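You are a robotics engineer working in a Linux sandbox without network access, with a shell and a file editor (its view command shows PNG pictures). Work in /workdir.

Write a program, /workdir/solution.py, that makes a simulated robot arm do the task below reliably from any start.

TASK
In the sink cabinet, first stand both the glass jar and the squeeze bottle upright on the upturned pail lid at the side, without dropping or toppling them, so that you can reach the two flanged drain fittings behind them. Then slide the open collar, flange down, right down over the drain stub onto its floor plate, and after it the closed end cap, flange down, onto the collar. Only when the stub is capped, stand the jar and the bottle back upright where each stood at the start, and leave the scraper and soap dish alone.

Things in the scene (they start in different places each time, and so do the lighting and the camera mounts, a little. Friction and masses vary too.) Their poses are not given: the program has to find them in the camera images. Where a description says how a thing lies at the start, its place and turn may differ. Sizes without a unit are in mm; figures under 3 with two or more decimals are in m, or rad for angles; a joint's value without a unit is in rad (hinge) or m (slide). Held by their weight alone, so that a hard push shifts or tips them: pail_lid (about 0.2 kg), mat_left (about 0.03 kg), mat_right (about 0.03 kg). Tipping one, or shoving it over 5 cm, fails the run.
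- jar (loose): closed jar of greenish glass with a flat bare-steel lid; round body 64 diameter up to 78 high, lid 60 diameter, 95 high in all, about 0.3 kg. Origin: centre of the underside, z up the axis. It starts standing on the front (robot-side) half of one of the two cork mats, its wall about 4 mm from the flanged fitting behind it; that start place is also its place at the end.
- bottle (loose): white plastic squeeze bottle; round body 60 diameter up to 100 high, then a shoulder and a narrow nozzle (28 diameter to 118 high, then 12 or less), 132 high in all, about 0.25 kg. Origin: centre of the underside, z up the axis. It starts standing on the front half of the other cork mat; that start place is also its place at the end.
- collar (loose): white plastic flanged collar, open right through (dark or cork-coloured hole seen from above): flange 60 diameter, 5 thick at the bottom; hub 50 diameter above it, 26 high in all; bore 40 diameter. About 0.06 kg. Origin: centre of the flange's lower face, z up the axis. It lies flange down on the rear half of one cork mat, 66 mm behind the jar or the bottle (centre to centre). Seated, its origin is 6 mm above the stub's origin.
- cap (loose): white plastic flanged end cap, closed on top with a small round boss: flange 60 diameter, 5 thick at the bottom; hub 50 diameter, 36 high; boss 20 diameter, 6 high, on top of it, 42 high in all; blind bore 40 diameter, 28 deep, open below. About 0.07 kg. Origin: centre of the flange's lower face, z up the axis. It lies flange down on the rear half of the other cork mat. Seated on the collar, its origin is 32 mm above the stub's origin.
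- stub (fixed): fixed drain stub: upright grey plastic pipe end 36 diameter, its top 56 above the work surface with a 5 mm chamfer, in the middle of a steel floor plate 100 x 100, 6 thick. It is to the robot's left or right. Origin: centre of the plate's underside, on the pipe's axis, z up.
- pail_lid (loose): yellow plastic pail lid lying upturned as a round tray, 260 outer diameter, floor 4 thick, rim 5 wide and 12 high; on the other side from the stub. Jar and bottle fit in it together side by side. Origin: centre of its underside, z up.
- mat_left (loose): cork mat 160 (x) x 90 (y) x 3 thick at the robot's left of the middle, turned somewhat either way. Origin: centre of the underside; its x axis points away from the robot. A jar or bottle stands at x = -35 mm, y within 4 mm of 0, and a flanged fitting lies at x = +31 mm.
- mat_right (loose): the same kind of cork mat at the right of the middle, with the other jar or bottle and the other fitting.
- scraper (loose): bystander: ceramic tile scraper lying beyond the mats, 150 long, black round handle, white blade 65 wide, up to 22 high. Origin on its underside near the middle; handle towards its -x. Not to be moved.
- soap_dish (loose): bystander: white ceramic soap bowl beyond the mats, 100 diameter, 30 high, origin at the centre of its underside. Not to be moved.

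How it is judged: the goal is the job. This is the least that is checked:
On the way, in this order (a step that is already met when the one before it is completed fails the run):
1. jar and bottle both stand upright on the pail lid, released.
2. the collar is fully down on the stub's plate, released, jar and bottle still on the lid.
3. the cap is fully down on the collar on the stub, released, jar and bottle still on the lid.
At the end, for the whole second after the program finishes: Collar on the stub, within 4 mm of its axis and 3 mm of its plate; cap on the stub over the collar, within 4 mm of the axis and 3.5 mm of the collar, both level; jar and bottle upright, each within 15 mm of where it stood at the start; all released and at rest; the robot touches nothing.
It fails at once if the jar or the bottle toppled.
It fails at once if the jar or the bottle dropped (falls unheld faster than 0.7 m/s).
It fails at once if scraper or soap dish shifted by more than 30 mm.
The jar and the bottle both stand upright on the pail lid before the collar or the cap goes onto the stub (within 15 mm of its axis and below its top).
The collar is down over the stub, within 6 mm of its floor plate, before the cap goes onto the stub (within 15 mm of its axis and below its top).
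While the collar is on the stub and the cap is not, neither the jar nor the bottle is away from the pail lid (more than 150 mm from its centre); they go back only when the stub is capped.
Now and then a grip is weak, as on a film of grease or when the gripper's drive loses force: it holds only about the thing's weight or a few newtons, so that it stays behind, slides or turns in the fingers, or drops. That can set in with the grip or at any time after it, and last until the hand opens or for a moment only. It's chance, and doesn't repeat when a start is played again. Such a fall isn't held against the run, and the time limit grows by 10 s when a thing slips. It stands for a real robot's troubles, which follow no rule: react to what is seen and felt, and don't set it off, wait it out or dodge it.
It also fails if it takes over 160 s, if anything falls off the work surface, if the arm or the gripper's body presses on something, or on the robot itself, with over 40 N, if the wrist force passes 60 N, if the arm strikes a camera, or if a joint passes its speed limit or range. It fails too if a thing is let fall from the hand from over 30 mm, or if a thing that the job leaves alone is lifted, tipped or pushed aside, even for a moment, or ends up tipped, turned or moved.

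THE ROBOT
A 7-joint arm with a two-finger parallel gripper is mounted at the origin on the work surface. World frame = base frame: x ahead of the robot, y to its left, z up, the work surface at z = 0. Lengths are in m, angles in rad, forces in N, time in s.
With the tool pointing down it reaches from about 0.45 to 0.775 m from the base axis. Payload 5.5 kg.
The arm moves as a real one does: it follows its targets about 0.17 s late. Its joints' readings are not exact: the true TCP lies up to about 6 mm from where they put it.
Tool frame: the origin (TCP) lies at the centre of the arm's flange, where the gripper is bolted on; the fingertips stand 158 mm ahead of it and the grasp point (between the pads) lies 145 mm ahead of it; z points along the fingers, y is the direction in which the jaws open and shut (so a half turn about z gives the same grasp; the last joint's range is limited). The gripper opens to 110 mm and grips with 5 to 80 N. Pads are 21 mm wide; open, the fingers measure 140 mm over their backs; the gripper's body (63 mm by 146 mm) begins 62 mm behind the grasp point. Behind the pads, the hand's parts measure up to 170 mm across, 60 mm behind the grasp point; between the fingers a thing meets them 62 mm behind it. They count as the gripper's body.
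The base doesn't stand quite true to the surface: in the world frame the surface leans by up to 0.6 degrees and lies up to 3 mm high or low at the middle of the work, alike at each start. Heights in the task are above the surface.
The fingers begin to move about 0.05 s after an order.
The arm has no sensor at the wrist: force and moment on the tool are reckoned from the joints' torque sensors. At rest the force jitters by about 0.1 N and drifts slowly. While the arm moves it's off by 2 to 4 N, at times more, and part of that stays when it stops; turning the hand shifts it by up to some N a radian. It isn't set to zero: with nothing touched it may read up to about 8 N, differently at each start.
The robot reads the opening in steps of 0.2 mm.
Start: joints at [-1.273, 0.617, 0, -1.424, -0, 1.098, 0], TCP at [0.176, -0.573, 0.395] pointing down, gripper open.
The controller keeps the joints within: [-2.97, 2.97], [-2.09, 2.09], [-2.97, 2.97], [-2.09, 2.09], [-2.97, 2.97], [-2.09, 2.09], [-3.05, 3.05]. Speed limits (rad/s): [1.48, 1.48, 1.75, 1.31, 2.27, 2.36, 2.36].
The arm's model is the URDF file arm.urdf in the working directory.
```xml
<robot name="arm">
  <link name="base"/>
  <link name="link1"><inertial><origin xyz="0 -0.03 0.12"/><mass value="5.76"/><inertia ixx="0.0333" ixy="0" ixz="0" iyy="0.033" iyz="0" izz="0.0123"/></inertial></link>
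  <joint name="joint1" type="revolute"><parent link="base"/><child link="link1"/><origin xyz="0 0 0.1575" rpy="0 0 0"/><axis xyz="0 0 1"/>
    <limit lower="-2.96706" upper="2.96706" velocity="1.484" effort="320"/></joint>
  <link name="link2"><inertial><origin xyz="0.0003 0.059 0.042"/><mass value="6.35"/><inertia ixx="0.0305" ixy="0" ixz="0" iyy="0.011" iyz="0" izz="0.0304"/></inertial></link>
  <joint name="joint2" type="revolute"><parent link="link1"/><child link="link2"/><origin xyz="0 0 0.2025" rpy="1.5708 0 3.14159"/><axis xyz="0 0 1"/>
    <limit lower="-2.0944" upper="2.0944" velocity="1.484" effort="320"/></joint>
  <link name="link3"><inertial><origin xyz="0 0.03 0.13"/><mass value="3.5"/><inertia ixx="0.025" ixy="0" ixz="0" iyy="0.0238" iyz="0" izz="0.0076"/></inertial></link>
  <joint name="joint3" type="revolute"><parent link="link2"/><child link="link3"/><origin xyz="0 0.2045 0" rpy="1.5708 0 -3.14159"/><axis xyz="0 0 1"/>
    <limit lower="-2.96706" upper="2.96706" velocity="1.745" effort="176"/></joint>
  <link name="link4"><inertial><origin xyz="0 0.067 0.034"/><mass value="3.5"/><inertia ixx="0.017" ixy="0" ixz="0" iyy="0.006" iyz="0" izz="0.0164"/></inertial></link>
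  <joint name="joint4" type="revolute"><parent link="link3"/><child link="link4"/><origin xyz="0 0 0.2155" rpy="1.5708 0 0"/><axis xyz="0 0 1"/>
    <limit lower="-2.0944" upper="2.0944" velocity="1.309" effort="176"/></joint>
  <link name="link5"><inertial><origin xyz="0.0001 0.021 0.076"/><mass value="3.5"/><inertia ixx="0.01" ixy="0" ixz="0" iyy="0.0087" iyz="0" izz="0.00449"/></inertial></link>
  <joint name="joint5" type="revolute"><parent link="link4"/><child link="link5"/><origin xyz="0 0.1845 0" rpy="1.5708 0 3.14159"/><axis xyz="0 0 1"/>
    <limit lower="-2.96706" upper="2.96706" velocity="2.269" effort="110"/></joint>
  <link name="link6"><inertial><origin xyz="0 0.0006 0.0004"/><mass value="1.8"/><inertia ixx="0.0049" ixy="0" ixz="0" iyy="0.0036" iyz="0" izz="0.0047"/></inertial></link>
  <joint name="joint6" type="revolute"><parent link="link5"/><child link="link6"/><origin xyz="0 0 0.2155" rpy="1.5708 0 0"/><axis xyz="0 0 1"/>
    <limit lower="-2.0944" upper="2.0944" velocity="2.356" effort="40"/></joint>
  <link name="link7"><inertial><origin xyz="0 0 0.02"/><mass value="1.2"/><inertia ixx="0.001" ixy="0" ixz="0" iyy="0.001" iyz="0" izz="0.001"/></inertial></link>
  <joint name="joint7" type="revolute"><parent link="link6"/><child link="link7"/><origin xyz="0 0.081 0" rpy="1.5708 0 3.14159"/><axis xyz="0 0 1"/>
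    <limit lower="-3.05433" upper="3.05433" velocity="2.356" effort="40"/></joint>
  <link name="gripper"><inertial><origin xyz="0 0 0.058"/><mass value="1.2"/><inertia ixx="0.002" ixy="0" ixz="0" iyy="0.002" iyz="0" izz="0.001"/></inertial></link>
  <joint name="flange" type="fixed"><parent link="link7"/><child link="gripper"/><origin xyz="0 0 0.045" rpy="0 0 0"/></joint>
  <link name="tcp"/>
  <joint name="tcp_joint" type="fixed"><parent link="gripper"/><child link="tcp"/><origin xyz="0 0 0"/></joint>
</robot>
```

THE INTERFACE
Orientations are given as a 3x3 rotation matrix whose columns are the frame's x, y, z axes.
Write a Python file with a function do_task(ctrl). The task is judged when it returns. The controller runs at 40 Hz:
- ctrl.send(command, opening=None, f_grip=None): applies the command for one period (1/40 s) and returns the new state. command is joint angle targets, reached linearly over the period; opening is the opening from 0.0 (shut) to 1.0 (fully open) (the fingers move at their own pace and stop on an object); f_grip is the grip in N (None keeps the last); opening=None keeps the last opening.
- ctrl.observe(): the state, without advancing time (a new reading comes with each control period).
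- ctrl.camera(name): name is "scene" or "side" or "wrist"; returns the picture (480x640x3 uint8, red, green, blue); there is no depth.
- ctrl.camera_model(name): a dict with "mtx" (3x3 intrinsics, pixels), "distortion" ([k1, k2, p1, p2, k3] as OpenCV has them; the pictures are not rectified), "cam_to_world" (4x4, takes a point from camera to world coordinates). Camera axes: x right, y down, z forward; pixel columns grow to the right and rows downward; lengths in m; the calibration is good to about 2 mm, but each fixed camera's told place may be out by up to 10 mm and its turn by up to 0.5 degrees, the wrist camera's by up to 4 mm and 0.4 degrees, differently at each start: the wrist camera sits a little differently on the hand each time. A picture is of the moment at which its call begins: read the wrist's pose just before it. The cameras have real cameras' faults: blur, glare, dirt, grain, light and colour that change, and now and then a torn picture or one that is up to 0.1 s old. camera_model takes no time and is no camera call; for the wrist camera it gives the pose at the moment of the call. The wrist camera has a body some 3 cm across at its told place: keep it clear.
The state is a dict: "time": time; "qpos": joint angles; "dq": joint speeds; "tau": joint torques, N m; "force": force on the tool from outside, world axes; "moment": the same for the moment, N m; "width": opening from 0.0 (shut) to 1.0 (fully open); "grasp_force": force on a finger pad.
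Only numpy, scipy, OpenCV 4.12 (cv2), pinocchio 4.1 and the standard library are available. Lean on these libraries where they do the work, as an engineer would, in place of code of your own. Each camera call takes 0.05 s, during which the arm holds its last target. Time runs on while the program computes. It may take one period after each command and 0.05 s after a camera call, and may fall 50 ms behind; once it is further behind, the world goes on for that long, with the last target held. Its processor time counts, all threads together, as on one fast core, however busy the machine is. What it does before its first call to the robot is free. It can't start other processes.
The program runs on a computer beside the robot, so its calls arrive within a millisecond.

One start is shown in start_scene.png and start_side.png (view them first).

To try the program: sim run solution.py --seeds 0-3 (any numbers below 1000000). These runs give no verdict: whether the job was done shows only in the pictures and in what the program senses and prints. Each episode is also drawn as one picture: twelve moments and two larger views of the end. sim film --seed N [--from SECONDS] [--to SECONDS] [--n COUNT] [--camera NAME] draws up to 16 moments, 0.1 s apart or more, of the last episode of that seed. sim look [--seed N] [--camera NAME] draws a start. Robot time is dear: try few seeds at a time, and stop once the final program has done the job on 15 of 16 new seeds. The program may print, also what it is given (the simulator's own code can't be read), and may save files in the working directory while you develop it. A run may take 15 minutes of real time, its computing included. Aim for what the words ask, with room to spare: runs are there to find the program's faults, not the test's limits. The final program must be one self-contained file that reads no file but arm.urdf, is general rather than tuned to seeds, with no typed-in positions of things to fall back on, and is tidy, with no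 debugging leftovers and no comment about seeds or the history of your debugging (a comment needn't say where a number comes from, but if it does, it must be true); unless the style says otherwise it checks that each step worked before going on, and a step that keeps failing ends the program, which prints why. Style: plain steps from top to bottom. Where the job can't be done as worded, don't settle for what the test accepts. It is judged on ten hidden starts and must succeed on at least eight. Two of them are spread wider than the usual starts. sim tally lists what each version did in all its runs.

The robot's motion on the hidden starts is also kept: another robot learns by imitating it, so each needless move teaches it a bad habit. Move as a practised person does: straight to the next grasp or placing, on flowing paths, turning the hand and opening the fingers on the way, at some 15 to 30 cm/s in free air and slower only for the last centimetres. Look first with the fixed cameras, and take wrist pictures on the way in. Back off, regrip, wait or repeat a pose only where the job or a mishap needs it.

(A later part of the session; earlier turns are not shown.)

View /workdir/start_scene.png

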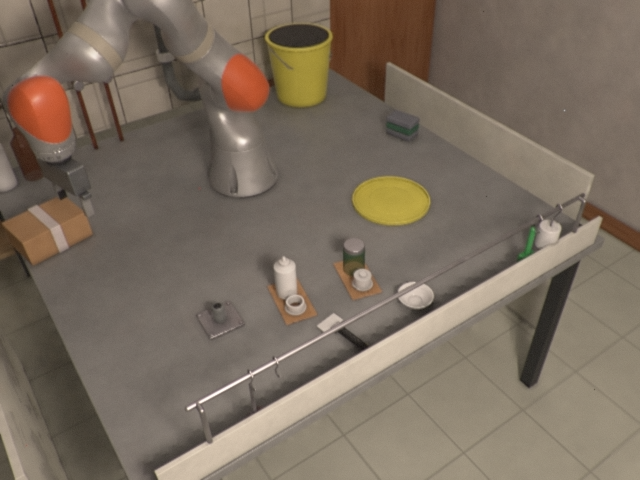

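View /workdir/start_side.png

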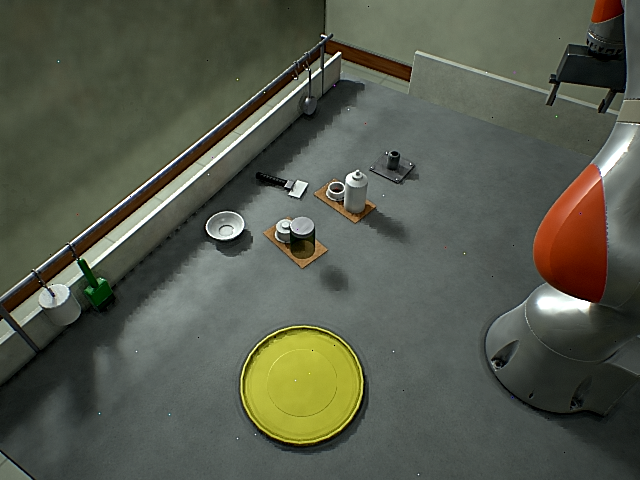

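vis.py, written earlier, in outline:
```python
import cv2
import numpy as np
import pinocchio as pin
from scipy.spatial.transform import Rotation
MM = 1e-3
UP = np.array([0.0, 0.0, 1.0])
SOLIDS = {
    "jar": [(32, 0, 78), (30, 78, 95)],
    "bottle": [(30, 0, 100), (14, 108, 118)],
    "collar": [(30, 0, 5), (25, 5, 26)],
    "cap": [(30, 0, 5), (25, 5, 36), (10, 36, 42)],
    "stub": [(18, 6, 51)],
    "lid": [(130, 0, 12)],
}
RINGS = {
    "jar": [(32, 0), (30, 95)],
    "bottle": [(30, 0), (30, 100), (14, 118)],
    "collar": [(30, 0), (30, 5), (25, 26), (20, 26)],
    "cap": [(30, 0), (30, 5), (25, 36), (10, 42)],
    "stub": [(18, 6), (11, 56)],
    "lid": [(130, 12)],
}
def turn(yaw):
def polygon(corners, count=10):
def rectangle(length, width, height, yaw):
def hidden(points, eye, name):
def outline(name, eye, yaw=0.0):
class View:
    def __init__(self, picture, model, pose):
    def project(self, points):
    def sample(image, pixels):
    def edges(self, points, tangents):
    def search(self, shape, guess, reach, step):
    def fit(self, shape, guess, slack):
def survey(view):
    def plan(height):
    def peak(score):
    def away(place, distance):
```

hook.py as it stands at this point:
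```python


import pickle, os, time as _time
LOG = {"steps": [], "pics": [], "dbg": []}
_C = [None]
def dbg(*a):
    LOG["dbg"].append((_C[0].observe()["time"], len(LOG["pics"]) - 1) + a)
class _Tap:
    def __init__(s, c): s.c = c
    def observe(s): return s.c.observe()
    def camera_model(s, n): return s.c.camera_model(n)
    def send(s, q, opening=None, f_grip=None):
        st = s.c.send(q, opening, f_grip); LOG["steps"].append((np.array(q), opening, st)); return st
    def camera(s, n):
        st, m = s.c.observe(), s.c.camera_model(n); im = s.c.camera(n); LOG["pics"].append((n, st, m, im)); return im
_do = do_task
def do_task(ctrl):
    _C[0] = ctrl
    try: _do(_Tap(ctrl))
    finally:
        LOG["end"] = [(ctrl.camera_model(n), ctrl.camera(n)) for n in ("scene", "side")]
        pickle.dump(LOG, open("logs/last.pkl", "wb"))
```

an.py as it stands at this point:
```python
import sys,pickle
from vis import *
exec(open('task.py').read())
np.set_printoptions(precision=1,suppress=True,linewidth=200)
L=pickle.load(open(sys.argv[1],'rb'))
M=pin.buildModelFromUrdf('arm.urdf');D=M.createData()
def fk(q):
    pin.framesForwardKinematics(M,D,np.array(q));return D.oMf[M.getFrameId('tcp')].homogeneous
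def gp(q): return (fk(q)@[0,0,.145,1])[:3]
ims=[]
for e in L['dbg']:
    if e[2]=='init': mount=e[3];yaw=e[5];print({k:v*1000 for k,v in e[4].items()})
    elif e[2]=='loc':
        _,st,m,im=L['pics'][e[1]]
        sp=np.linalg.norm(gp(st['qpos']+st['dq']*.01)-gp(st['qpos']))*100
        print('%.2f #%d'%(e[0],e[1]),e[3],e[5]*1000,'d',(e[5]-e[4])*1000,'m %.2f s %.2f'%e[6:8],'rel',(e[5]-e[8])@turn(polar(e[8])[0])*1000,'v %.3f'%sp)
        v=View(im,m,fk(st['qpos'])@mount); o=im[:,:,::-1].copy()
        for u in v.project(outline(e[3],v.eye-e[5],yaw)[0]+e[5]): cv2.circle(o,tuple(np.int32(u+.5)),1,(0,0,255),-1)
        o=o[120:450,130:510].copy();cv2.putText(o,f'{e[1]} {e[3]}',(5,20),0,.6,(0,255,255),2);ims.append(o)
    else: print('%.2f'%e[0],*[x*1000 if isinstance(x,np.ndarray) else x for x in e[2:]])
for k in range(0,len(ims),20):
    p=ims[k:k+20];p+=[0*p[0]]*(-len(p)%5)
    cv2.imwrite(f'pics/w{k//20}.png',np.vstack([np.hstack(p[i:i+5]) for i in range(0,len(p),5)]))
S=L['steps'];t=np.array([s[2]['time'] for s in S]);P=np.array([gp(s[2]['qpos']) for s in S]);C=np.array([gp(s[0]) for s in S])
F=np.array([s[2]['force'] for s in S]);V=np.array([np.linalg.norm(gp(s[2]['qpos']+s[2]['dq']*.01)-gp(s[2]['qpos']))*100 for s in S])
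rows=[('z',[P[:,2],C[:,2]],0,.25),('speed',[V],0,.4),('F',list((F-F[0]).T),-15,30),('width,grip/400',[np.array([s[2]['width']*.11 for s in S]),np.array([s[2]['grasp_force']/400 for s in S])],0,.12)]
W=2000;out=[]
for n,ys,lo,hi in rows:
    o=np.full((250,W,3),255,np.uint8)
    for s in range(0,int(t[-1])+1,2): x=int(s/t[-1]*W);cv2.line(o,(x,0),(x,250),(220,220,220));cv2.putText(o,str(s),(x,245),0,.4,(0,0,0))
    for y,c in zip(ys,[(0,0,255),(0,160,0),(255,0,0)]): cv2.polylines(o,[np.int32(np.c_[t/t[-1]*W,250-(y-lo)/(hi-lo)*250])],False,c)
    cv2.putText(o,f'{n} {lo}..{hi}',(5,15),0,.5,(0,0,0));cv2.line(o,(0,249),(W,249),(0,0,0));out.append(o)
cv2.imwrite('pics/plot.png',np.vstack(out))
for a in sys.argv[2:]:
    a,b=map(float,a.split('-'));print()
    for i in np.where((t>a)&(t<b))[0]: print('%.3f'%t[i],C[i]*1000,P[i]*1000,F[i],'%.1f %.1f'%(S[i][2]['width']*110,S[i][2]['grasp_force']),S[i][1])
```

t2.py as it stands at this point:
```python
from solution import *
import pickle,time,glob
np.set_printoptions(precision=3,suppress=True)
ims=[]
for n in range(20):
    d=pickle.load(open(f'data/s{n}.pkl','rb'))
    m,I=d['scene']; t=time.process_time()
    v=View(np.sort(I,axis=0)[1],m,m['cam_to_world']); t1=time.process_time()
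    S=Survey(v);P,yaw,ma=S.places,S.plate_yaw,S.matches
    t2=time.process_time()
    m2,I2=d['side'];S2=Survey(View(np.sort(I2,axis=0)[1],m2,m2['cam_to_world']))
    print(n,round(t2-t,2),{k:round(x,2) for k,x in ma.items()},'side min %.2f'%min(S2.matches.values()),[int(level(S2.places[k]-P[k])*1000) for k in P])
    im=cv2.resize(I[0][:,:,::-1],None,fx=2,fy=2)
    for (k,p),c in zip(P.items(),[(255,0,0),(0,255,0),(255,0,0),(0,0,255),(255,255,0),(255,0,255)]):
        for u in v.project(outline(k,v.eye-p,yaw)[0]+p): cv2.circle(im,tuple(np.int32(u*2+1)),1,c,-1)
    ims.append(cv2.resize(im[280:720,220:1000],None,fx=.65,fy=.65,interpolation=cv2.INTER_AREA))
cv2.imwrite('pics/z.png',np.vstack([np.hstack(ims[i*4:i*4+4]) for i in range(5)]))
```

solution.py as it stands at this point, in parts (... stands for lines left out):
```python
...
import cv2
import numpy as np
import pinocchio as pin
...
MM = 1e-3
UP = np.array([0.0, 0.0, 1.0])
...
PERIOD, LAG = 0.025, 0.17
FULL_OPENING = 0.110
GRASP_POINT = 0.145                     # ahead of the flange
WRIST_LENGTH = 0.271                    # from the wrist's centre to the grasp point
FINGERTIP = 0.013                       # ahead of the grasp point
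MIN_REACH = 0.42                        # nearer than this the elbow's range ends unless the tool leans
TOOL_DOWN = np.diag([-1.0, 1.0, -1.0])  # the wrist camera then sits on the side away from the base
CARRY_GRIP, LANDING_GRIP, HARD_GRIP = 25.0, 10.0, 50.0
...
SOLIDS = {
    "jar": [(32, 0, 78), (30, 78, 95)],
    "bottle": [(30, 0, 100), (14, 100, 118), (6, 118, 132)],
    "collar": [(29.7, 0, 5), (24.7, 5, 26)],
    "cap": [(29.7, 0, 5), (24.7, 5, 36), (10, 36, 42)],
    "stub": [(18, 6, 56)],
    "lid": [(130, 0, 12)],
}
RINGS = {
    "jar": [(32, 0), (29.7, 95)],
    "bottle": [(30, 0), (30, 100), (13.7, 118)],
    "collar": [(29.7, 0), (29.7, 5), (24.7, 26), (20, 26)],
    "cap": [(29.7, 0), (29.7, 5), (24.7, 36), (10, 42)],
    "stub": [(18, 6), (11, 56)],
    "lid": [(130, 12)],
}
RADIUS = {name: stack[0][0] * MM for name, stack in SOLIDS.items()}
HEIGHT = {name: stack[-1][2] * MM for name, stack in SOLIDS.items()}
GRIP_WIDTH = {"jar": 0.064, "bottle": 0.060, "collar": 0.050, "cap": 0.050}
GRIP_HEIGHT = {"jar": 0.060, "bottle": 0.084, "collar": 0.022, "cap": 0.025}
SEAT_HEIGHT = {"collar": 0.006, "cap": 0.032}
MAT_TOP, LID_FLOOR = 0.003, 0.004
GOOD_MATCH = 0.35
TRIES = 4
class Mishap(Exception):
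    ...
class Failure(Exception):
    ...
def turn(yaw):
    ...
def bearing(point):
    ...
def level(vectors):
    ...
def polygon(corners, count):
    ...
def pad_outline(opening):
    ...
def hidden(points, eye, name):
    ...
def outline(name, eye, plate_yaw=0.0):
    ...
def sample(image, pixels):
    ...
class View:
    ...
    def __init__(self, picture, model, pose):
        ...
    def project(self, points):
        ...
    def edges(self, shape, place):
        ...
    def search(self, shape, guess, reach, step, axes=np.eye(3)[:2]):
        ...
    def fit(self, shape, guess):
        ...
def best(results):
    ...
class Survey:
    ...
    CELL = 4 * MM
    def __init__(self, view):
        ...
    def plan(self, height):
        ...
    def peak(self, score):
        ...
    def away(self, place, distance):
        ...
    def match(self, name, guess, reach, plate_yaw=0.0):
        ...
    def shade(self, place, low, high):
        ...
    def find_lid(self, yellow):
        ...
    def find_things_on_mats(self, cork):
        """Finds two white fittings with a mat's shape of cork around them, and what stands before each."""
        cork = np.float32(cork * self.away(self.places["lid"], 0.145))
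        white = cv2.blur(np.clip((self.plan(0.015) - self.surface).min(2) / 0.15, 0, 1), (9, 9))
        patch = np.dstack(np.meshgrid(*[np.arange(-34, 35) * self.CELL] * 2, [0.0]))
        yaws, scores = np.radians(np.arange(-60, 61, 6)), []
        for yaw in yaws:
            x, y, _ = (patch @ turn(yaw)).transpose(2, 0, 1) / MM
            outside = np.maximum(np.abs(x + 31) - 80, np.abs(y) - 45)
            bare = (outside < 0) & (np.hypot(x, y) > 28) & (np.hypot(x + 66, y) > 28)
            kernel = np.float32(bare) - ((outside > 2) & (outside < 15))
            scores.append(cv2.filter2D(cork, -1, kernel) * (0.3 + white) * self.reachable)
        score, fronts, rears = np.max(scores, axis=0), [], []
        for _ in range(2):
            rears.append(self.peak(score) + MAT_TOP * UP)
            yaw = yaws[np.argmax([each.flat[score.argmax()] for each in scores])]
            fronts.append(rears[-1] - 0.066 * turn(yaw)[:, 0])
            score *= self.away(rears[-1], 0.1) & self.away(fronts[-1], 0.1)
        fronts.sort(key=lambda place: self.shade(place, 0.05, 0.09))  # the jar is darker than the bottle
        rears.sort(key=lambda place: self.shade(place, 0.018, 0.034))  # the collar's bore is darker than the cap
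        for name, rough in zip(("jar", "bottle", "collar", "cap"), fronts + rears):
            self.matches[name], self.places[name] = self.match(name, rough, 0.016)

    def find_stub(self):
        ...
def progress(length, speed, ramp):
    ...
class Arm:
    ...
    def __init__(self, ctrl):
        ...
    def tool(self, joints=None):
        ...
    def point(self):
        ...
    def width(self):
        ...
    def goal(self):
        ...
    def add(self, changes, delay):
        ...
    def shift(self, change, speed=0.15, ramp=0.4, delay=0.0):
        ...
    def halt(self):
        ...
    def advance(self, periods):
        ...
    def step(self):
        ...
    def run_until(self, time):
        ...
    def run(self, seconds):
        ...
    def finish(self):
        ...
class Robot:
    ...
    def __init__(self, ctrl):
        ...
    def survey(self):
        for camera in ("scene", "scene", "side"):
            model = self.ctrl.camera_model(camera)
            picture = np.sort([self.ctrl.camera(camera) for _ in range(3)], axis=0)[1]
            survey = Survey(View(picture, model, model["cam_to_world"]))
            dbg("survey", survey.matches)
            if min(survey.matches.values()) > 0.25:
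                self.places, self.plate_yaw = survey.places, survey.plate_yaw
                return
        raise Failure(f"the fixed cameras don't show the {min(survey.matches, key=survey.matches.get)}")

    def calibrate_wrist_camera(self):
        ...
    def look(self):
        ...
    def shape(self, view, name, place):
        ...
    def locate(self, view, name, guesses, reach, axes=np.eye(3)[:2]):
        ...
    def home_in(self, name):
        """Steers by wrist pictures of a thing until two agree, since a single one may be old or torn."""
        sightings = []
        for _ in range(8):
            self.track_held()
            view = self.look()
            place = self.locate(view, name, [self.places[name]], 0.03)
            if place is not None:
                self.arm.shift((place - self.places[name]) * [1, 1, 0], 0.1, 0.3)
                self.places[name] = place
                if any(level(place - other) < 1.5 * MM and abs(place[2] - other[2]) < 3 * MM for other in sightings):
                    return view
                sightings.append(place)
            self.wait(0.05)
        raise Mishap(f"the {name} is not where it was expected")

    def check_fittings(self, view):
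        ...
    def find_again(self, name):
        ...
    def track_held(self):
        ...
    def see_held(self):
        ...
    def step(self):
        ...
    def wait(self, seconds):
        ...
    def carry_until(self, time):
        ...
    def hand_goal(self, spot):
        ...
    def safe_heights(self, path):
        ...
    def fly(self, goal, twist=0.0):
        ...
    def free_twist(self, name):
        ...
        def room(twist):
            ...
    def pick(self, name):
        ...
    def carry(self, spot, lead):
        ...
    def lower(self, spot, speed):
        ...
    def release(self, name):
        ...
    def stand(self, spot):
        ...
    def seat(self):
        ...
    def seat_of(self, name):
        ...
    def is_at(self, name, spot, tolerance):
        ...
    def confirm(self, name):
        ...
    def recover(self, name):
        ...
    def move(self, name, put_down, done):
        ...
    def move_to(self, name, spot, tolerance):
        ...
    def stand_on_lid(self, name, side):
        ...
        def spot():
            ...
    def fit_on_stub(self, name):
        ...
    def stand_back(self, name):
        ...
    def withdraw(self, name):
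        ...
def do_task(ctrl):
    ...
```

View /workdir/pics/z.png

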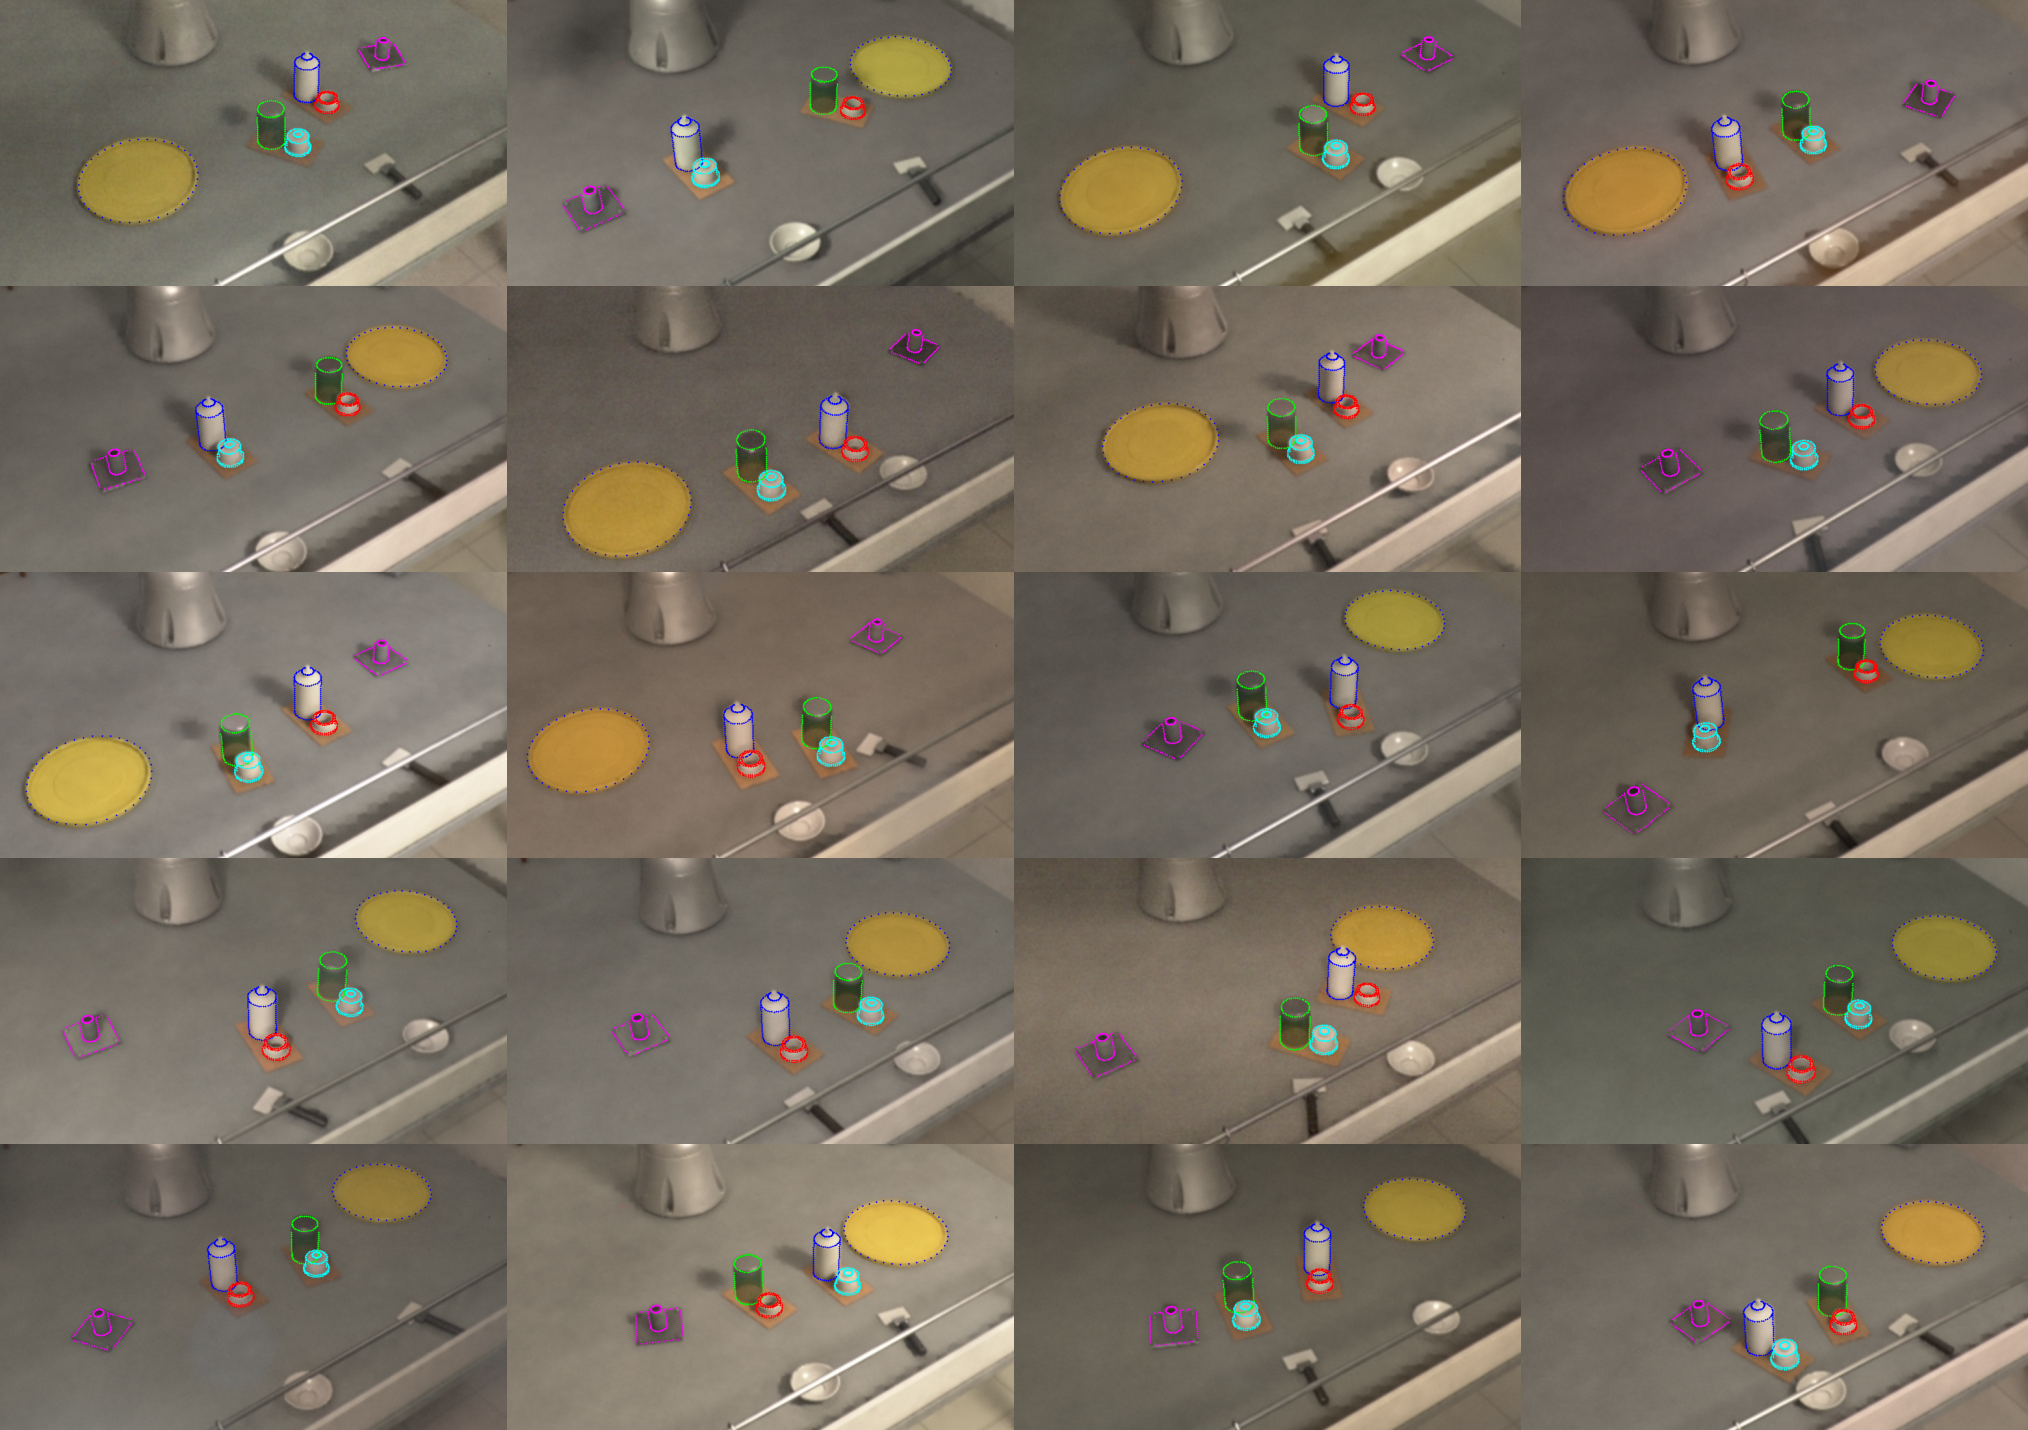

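```bash
cd /workdir; python - <<'E'
s=open('solution.py').read()
a=s.index("        score, fronts, rears = np.max(");b=s.index("        fronts.sort(")
s=s[:a]+'''        score, candidates = np.max(scores, axis=0), []
        for _ in range(5):
            rear = self.peak(score) + MAT_TOP * UP
            front = rear - 0.066 * turn(yaws[np.argmax([each.flat[score.argmax()] for each in scores])])[:, 0]
            front_match, front = best(self.match(name, front, 0.016) for name in ("jar", "bottle"))
            rear_match, rear = best(self.match(name, rear, 0.012) for name in ("collar", "cap"))
            candidates.append((score.max() / np.max(scores) + front_match + rear_match, front, rear))
            score *= self.away(self.peak(score), 0.04)
        first = best(candidates)
        second = best([each for each in candidates if level(each[1] - first[1]) > 0.1] + [(0.0, *first[:0:-1])])
        fronts, rears = [first[1], second[1]], [first[2], second[2]]
'''+s[b:]
s=s.replace('''        second = best([each for each in candidates if level(each[1] - first[1]) > 0.1] + [(0.0, *first[:0:-1])])
''','''        second = max(candidates, key=lambda each: (level(each[1] - first[1]) > 0.1, each[0]))
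''')
s=s.replace("self.match(name, rough, 0.016)\n\n    def find_stub","self.match(name, rough, 0.012)\n\n    def find_stub")
s=s.replace('''        for camera in ("scene", "scene", "side"):
            model = self.ctrl.camera_model(camera)
            picture = np.sort([self.ctrl.camera(camera) for _ in range(3)], axis=0)[1]
''','''        model = self.ctrl.camera_model("scene")
        for _ in range(TRIES):
            picture = np.sort([self.ctrl.camera("scene") for _ in range(3)], axis=0)[1]
''').replace("the fixed cameras don't show","the scene camera doesn't show")
s=s.replace("[self.places[name]], 0.03)","[self.places[name]], 0.025 if self.homes else 0.04)")
open('solution.py','w').write(s)
h=open('hook.py').read()
h=h.replace('pickle.dump(LOG, open("logs/last.pkl", "wb"))','n="logs/%d.pkl"%int(-1e4*LOG["pics"][0][2]["cam_to_world"][1,3]+1e4*round(LOG["pics"][0][2]["cam_to_world"][0,3]*1e3%100)); pickle.dump(LOG, open(n, "wb")); print(n)')
open('hook.py','w').write(h)
a=open('an.py').read()
a=a.replace("from vis import *\nexec(open('task.py').read())","from solution import *").replace("polar(e[8])[0]","bearing(e[8])")
open('an.py','w').write(a)
E
python t2.py | cut -c1-110; cat solution.py hook.py > dev.py; time sim run dev.py --seeds 2-4
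```

```text
0 0.83 {'lid': 0.92, 'jar': 0.76, 'bottle': 0.47, 'collar': 0.63, 'cap': 0.57, 'stub': 0.66} side min 0.60 [12
1 0.71 {'lid': 0.93, 'jar': 0.69, 'bottle': 0.52, 'collar': 0.69, 'cap': 0.58, 'stub': 0.6} side min 0.45 [10,
2 0.71 {'lid': 0.96, 'jar': 0.72, 'bottle': 0.6, 'collar': 0.74, 'cap': 0.7, 'stub': 0.57} side min 0.63 [14, 
3 0.74 {'lid': 0.93, 'jar': 0.59, 'bottle': 0.55, 'collar': 0.64, 'cap': 0.59, 'stub': 0.75} side min 0.67 [12
4 0.66 {'lid': 0.94, 'jar': 0.64, 'bottle': 0.49, 'collar': 0.73, 'cap': 0.58, 'stub': 0.61} side min 0.62 [14
5 0.74 {'lid': 0.96, 'jar': 0.62, 'bottle': 0.61, 'collar': 0.77, 'cap': 0.7, 'stub': 0.8} side min 0.08 [194,
6 0.66 {'lid': 0.93, 'jar': 0.54, 'bottle': 0.45, 'collar': 0.55, 'cap': 0.63, 'stub': 0.59} side min 0.53 [14
7 0.64 {'lid': 0.93, 'jar': 0.75, 'bottle': 0.49, 'collar': 0.66, 'cap': 0.61, 'stub': 0.56} side min 0.35 [6,
8 0.61 {'lid': 0.95, 'jar': 0.43, 'bottle': 0.49, 'collar': 0.63, 'cap': 0.66, 'stub': 0.55} side min 0.56 [30
9 0.7 {'lid': 0.94, 'jar': 0.52, 'bottle': 0.58, 'collar': 0.69, 'cap': 0.68, 'stub': 0.62} side min 0.37 [32,
10 0.62 {'lid': 0.95, 'jar': 0.54, 'bottle': 0.54, 'collar': 0.62, 'cap': 0.59, 'stub': 0.69} side min 0.52 [1
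11 0.61 {'lid': 0.94, 'jar': 0.57, 'bottle': 0.54, 'collar': 0.75, 'cap': 0.58, 'stub': 0.51} side min 0.46 [1
12 0.73 {'lid': 0.95, 'jar': 0.6, 'bottle': 0.51, 'collar': 0.72, 'cap': 0.6, 'stub': 0.71} side min 0.22 [35,
13 0.71 {'lid': 0.94, 'jar': 0.65, 'bottle': 0.65, 'collar': 0.78, 'cap': 0.67, 'stub': 0.71} side min 0.65 [2
14 0.49 {'lid': 0.82, 'jar': 0.81, 'bottle': 0.73, 'collar': 0.77, 'cap': 0.8, 'stub': 0.66} side min 0.26 [5,
15 0.59 {'lid': 0.96, 'jar': 0.69, 'bottle': 0.73, 'collar': 0.8, 'cap': 0.7, 'stub': 0.74} side min 0.60 [17,
16 0.64 {'lid': 0.93, 'jar': 0.54, 'bottle': 0.54, 'collar': 0.75, 'cap': 0.68, 'stub': 0.58} side min 0.43 [1
17 0.72 {'lid': 0.95, 'jar': 0.66, 'bottle': 0.43, 'collar': 0.64, 'cap': 0.59, 'stub': 0.65} side min 0.53 [1
18 0.62 {'lid': 0.96, 'jar': 0.46, 'bottle': 0.56, 'collar': 0.64, 'cap': 0.69, 'stub': 0.69} side min 0.24 [3
19 0.61 {'lid': 0.95, 'jar': 0.51, 'bottle': 0.6, 'collar': 0.76, 'cap': 0.69, 'stub': 0.45} side min 0.53 [20
seed 2: stopped at 48.13 s: the program stopped with an error, or used up its computing time (48.13 s, 0.11 s of it while the program computed)
  peaks (forces smoothed over 0.04 s; joint_speed as a share of its limit): {'wrist_N': 39.19, 'joint_speed': 0.43}
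  printed:
    Traceback (most recent call last):
      File "/workdir/dev.py", line 778, in do_task
        n="logs/%d.pkl"%int(-1e4*LOG["pics"][0][2]["cam_to_world"][1,3]+1e4*round(LOG["pics"][0][2]["cam_to_world"][0,3]*1e3%100)); pickle.dump(LOG, open(n, "wb")); print(n)
                                                                                                                                    ~~~~~~~~~~~^^^^^^^^^^^^^^^^^^^^
    OSError: [Errno 27] File too large
    done: the stub is capped, and jar and bottle are back in their places
seed 3: stopped at 52.08 s: the program stopped with an error, or used up its computing time (52.08 s, 0.12 s of it while the program computed)
  peaks (forces smoothed over 0.04 s; joint_speed as a share of its limit): {'wrist_N': 38.77, 'joint_speed': 0.42}
  printed:
    Traceback (most recent call last):
      File "/workdir/dev.py", line 778, in do_task
        n="logs/%d.pkl"%int(-1e4*LOG["pics"][0][2]["cam_to_world"][1,3]+1e4*round(LOG["pics"][0][2]["cam_to_world"][0,3]*1e3%100)); pickle.dump(LOG, open(n, "wb")); print(n)
                                                                                                                                    ~~~~~~~~~~~^^^^^^^^^^^^^^^^^^^^
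    OSError: [Errno 27] File too large
    the collar stuck on the stub
    done: the stub is capped, and jar and bottle are back in their places
seed 4: stopped at 75.32 s: the program stopped with an error, or used up its computing time (75.32 s, 0.14 s of it while the program computed)
  peaks (forces smoothed over 0.04 s; joint_speed as a share of its limit): {'wrist_N': 34.01, 'joint_speed': 0.47}
  printed:
    Traceback (most recent call last):
      File "/workdir/dev.py", line 778, in do_task
        n="logs/%d.pkl"%int(-1e4*LOG["pics"][0][2]["cam_to_world"][1,3]+1e4*round(LOG["pics"][0][2]["cam_to_world"][0,3]*1e3%100)); pickle.dump(LOG, open(n, "wb")); print(n)
                                                                                                                                    ~~~~~~~~~~~^^^^^^^^^^^^^^^^^^^^
    OSError: [Errno 27] File too large
    the collar stuck on the stub
    the collar stuck on the stub
    the cap stayed behind
    the cap stuck on the stub
    done: the stub is capped, and jar and bottle are back in their places
seed 2 drawn, picture: /workdir/pics/film_24_2.png
seed 3 drawn, picture: /workdir/pics/film_24_3.png
seed 4 drawn, picture: /workdir/pics/film_24_4.png
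3 run

real	3m50.842s
user	0m0.048s
sys	0m0.031s
```

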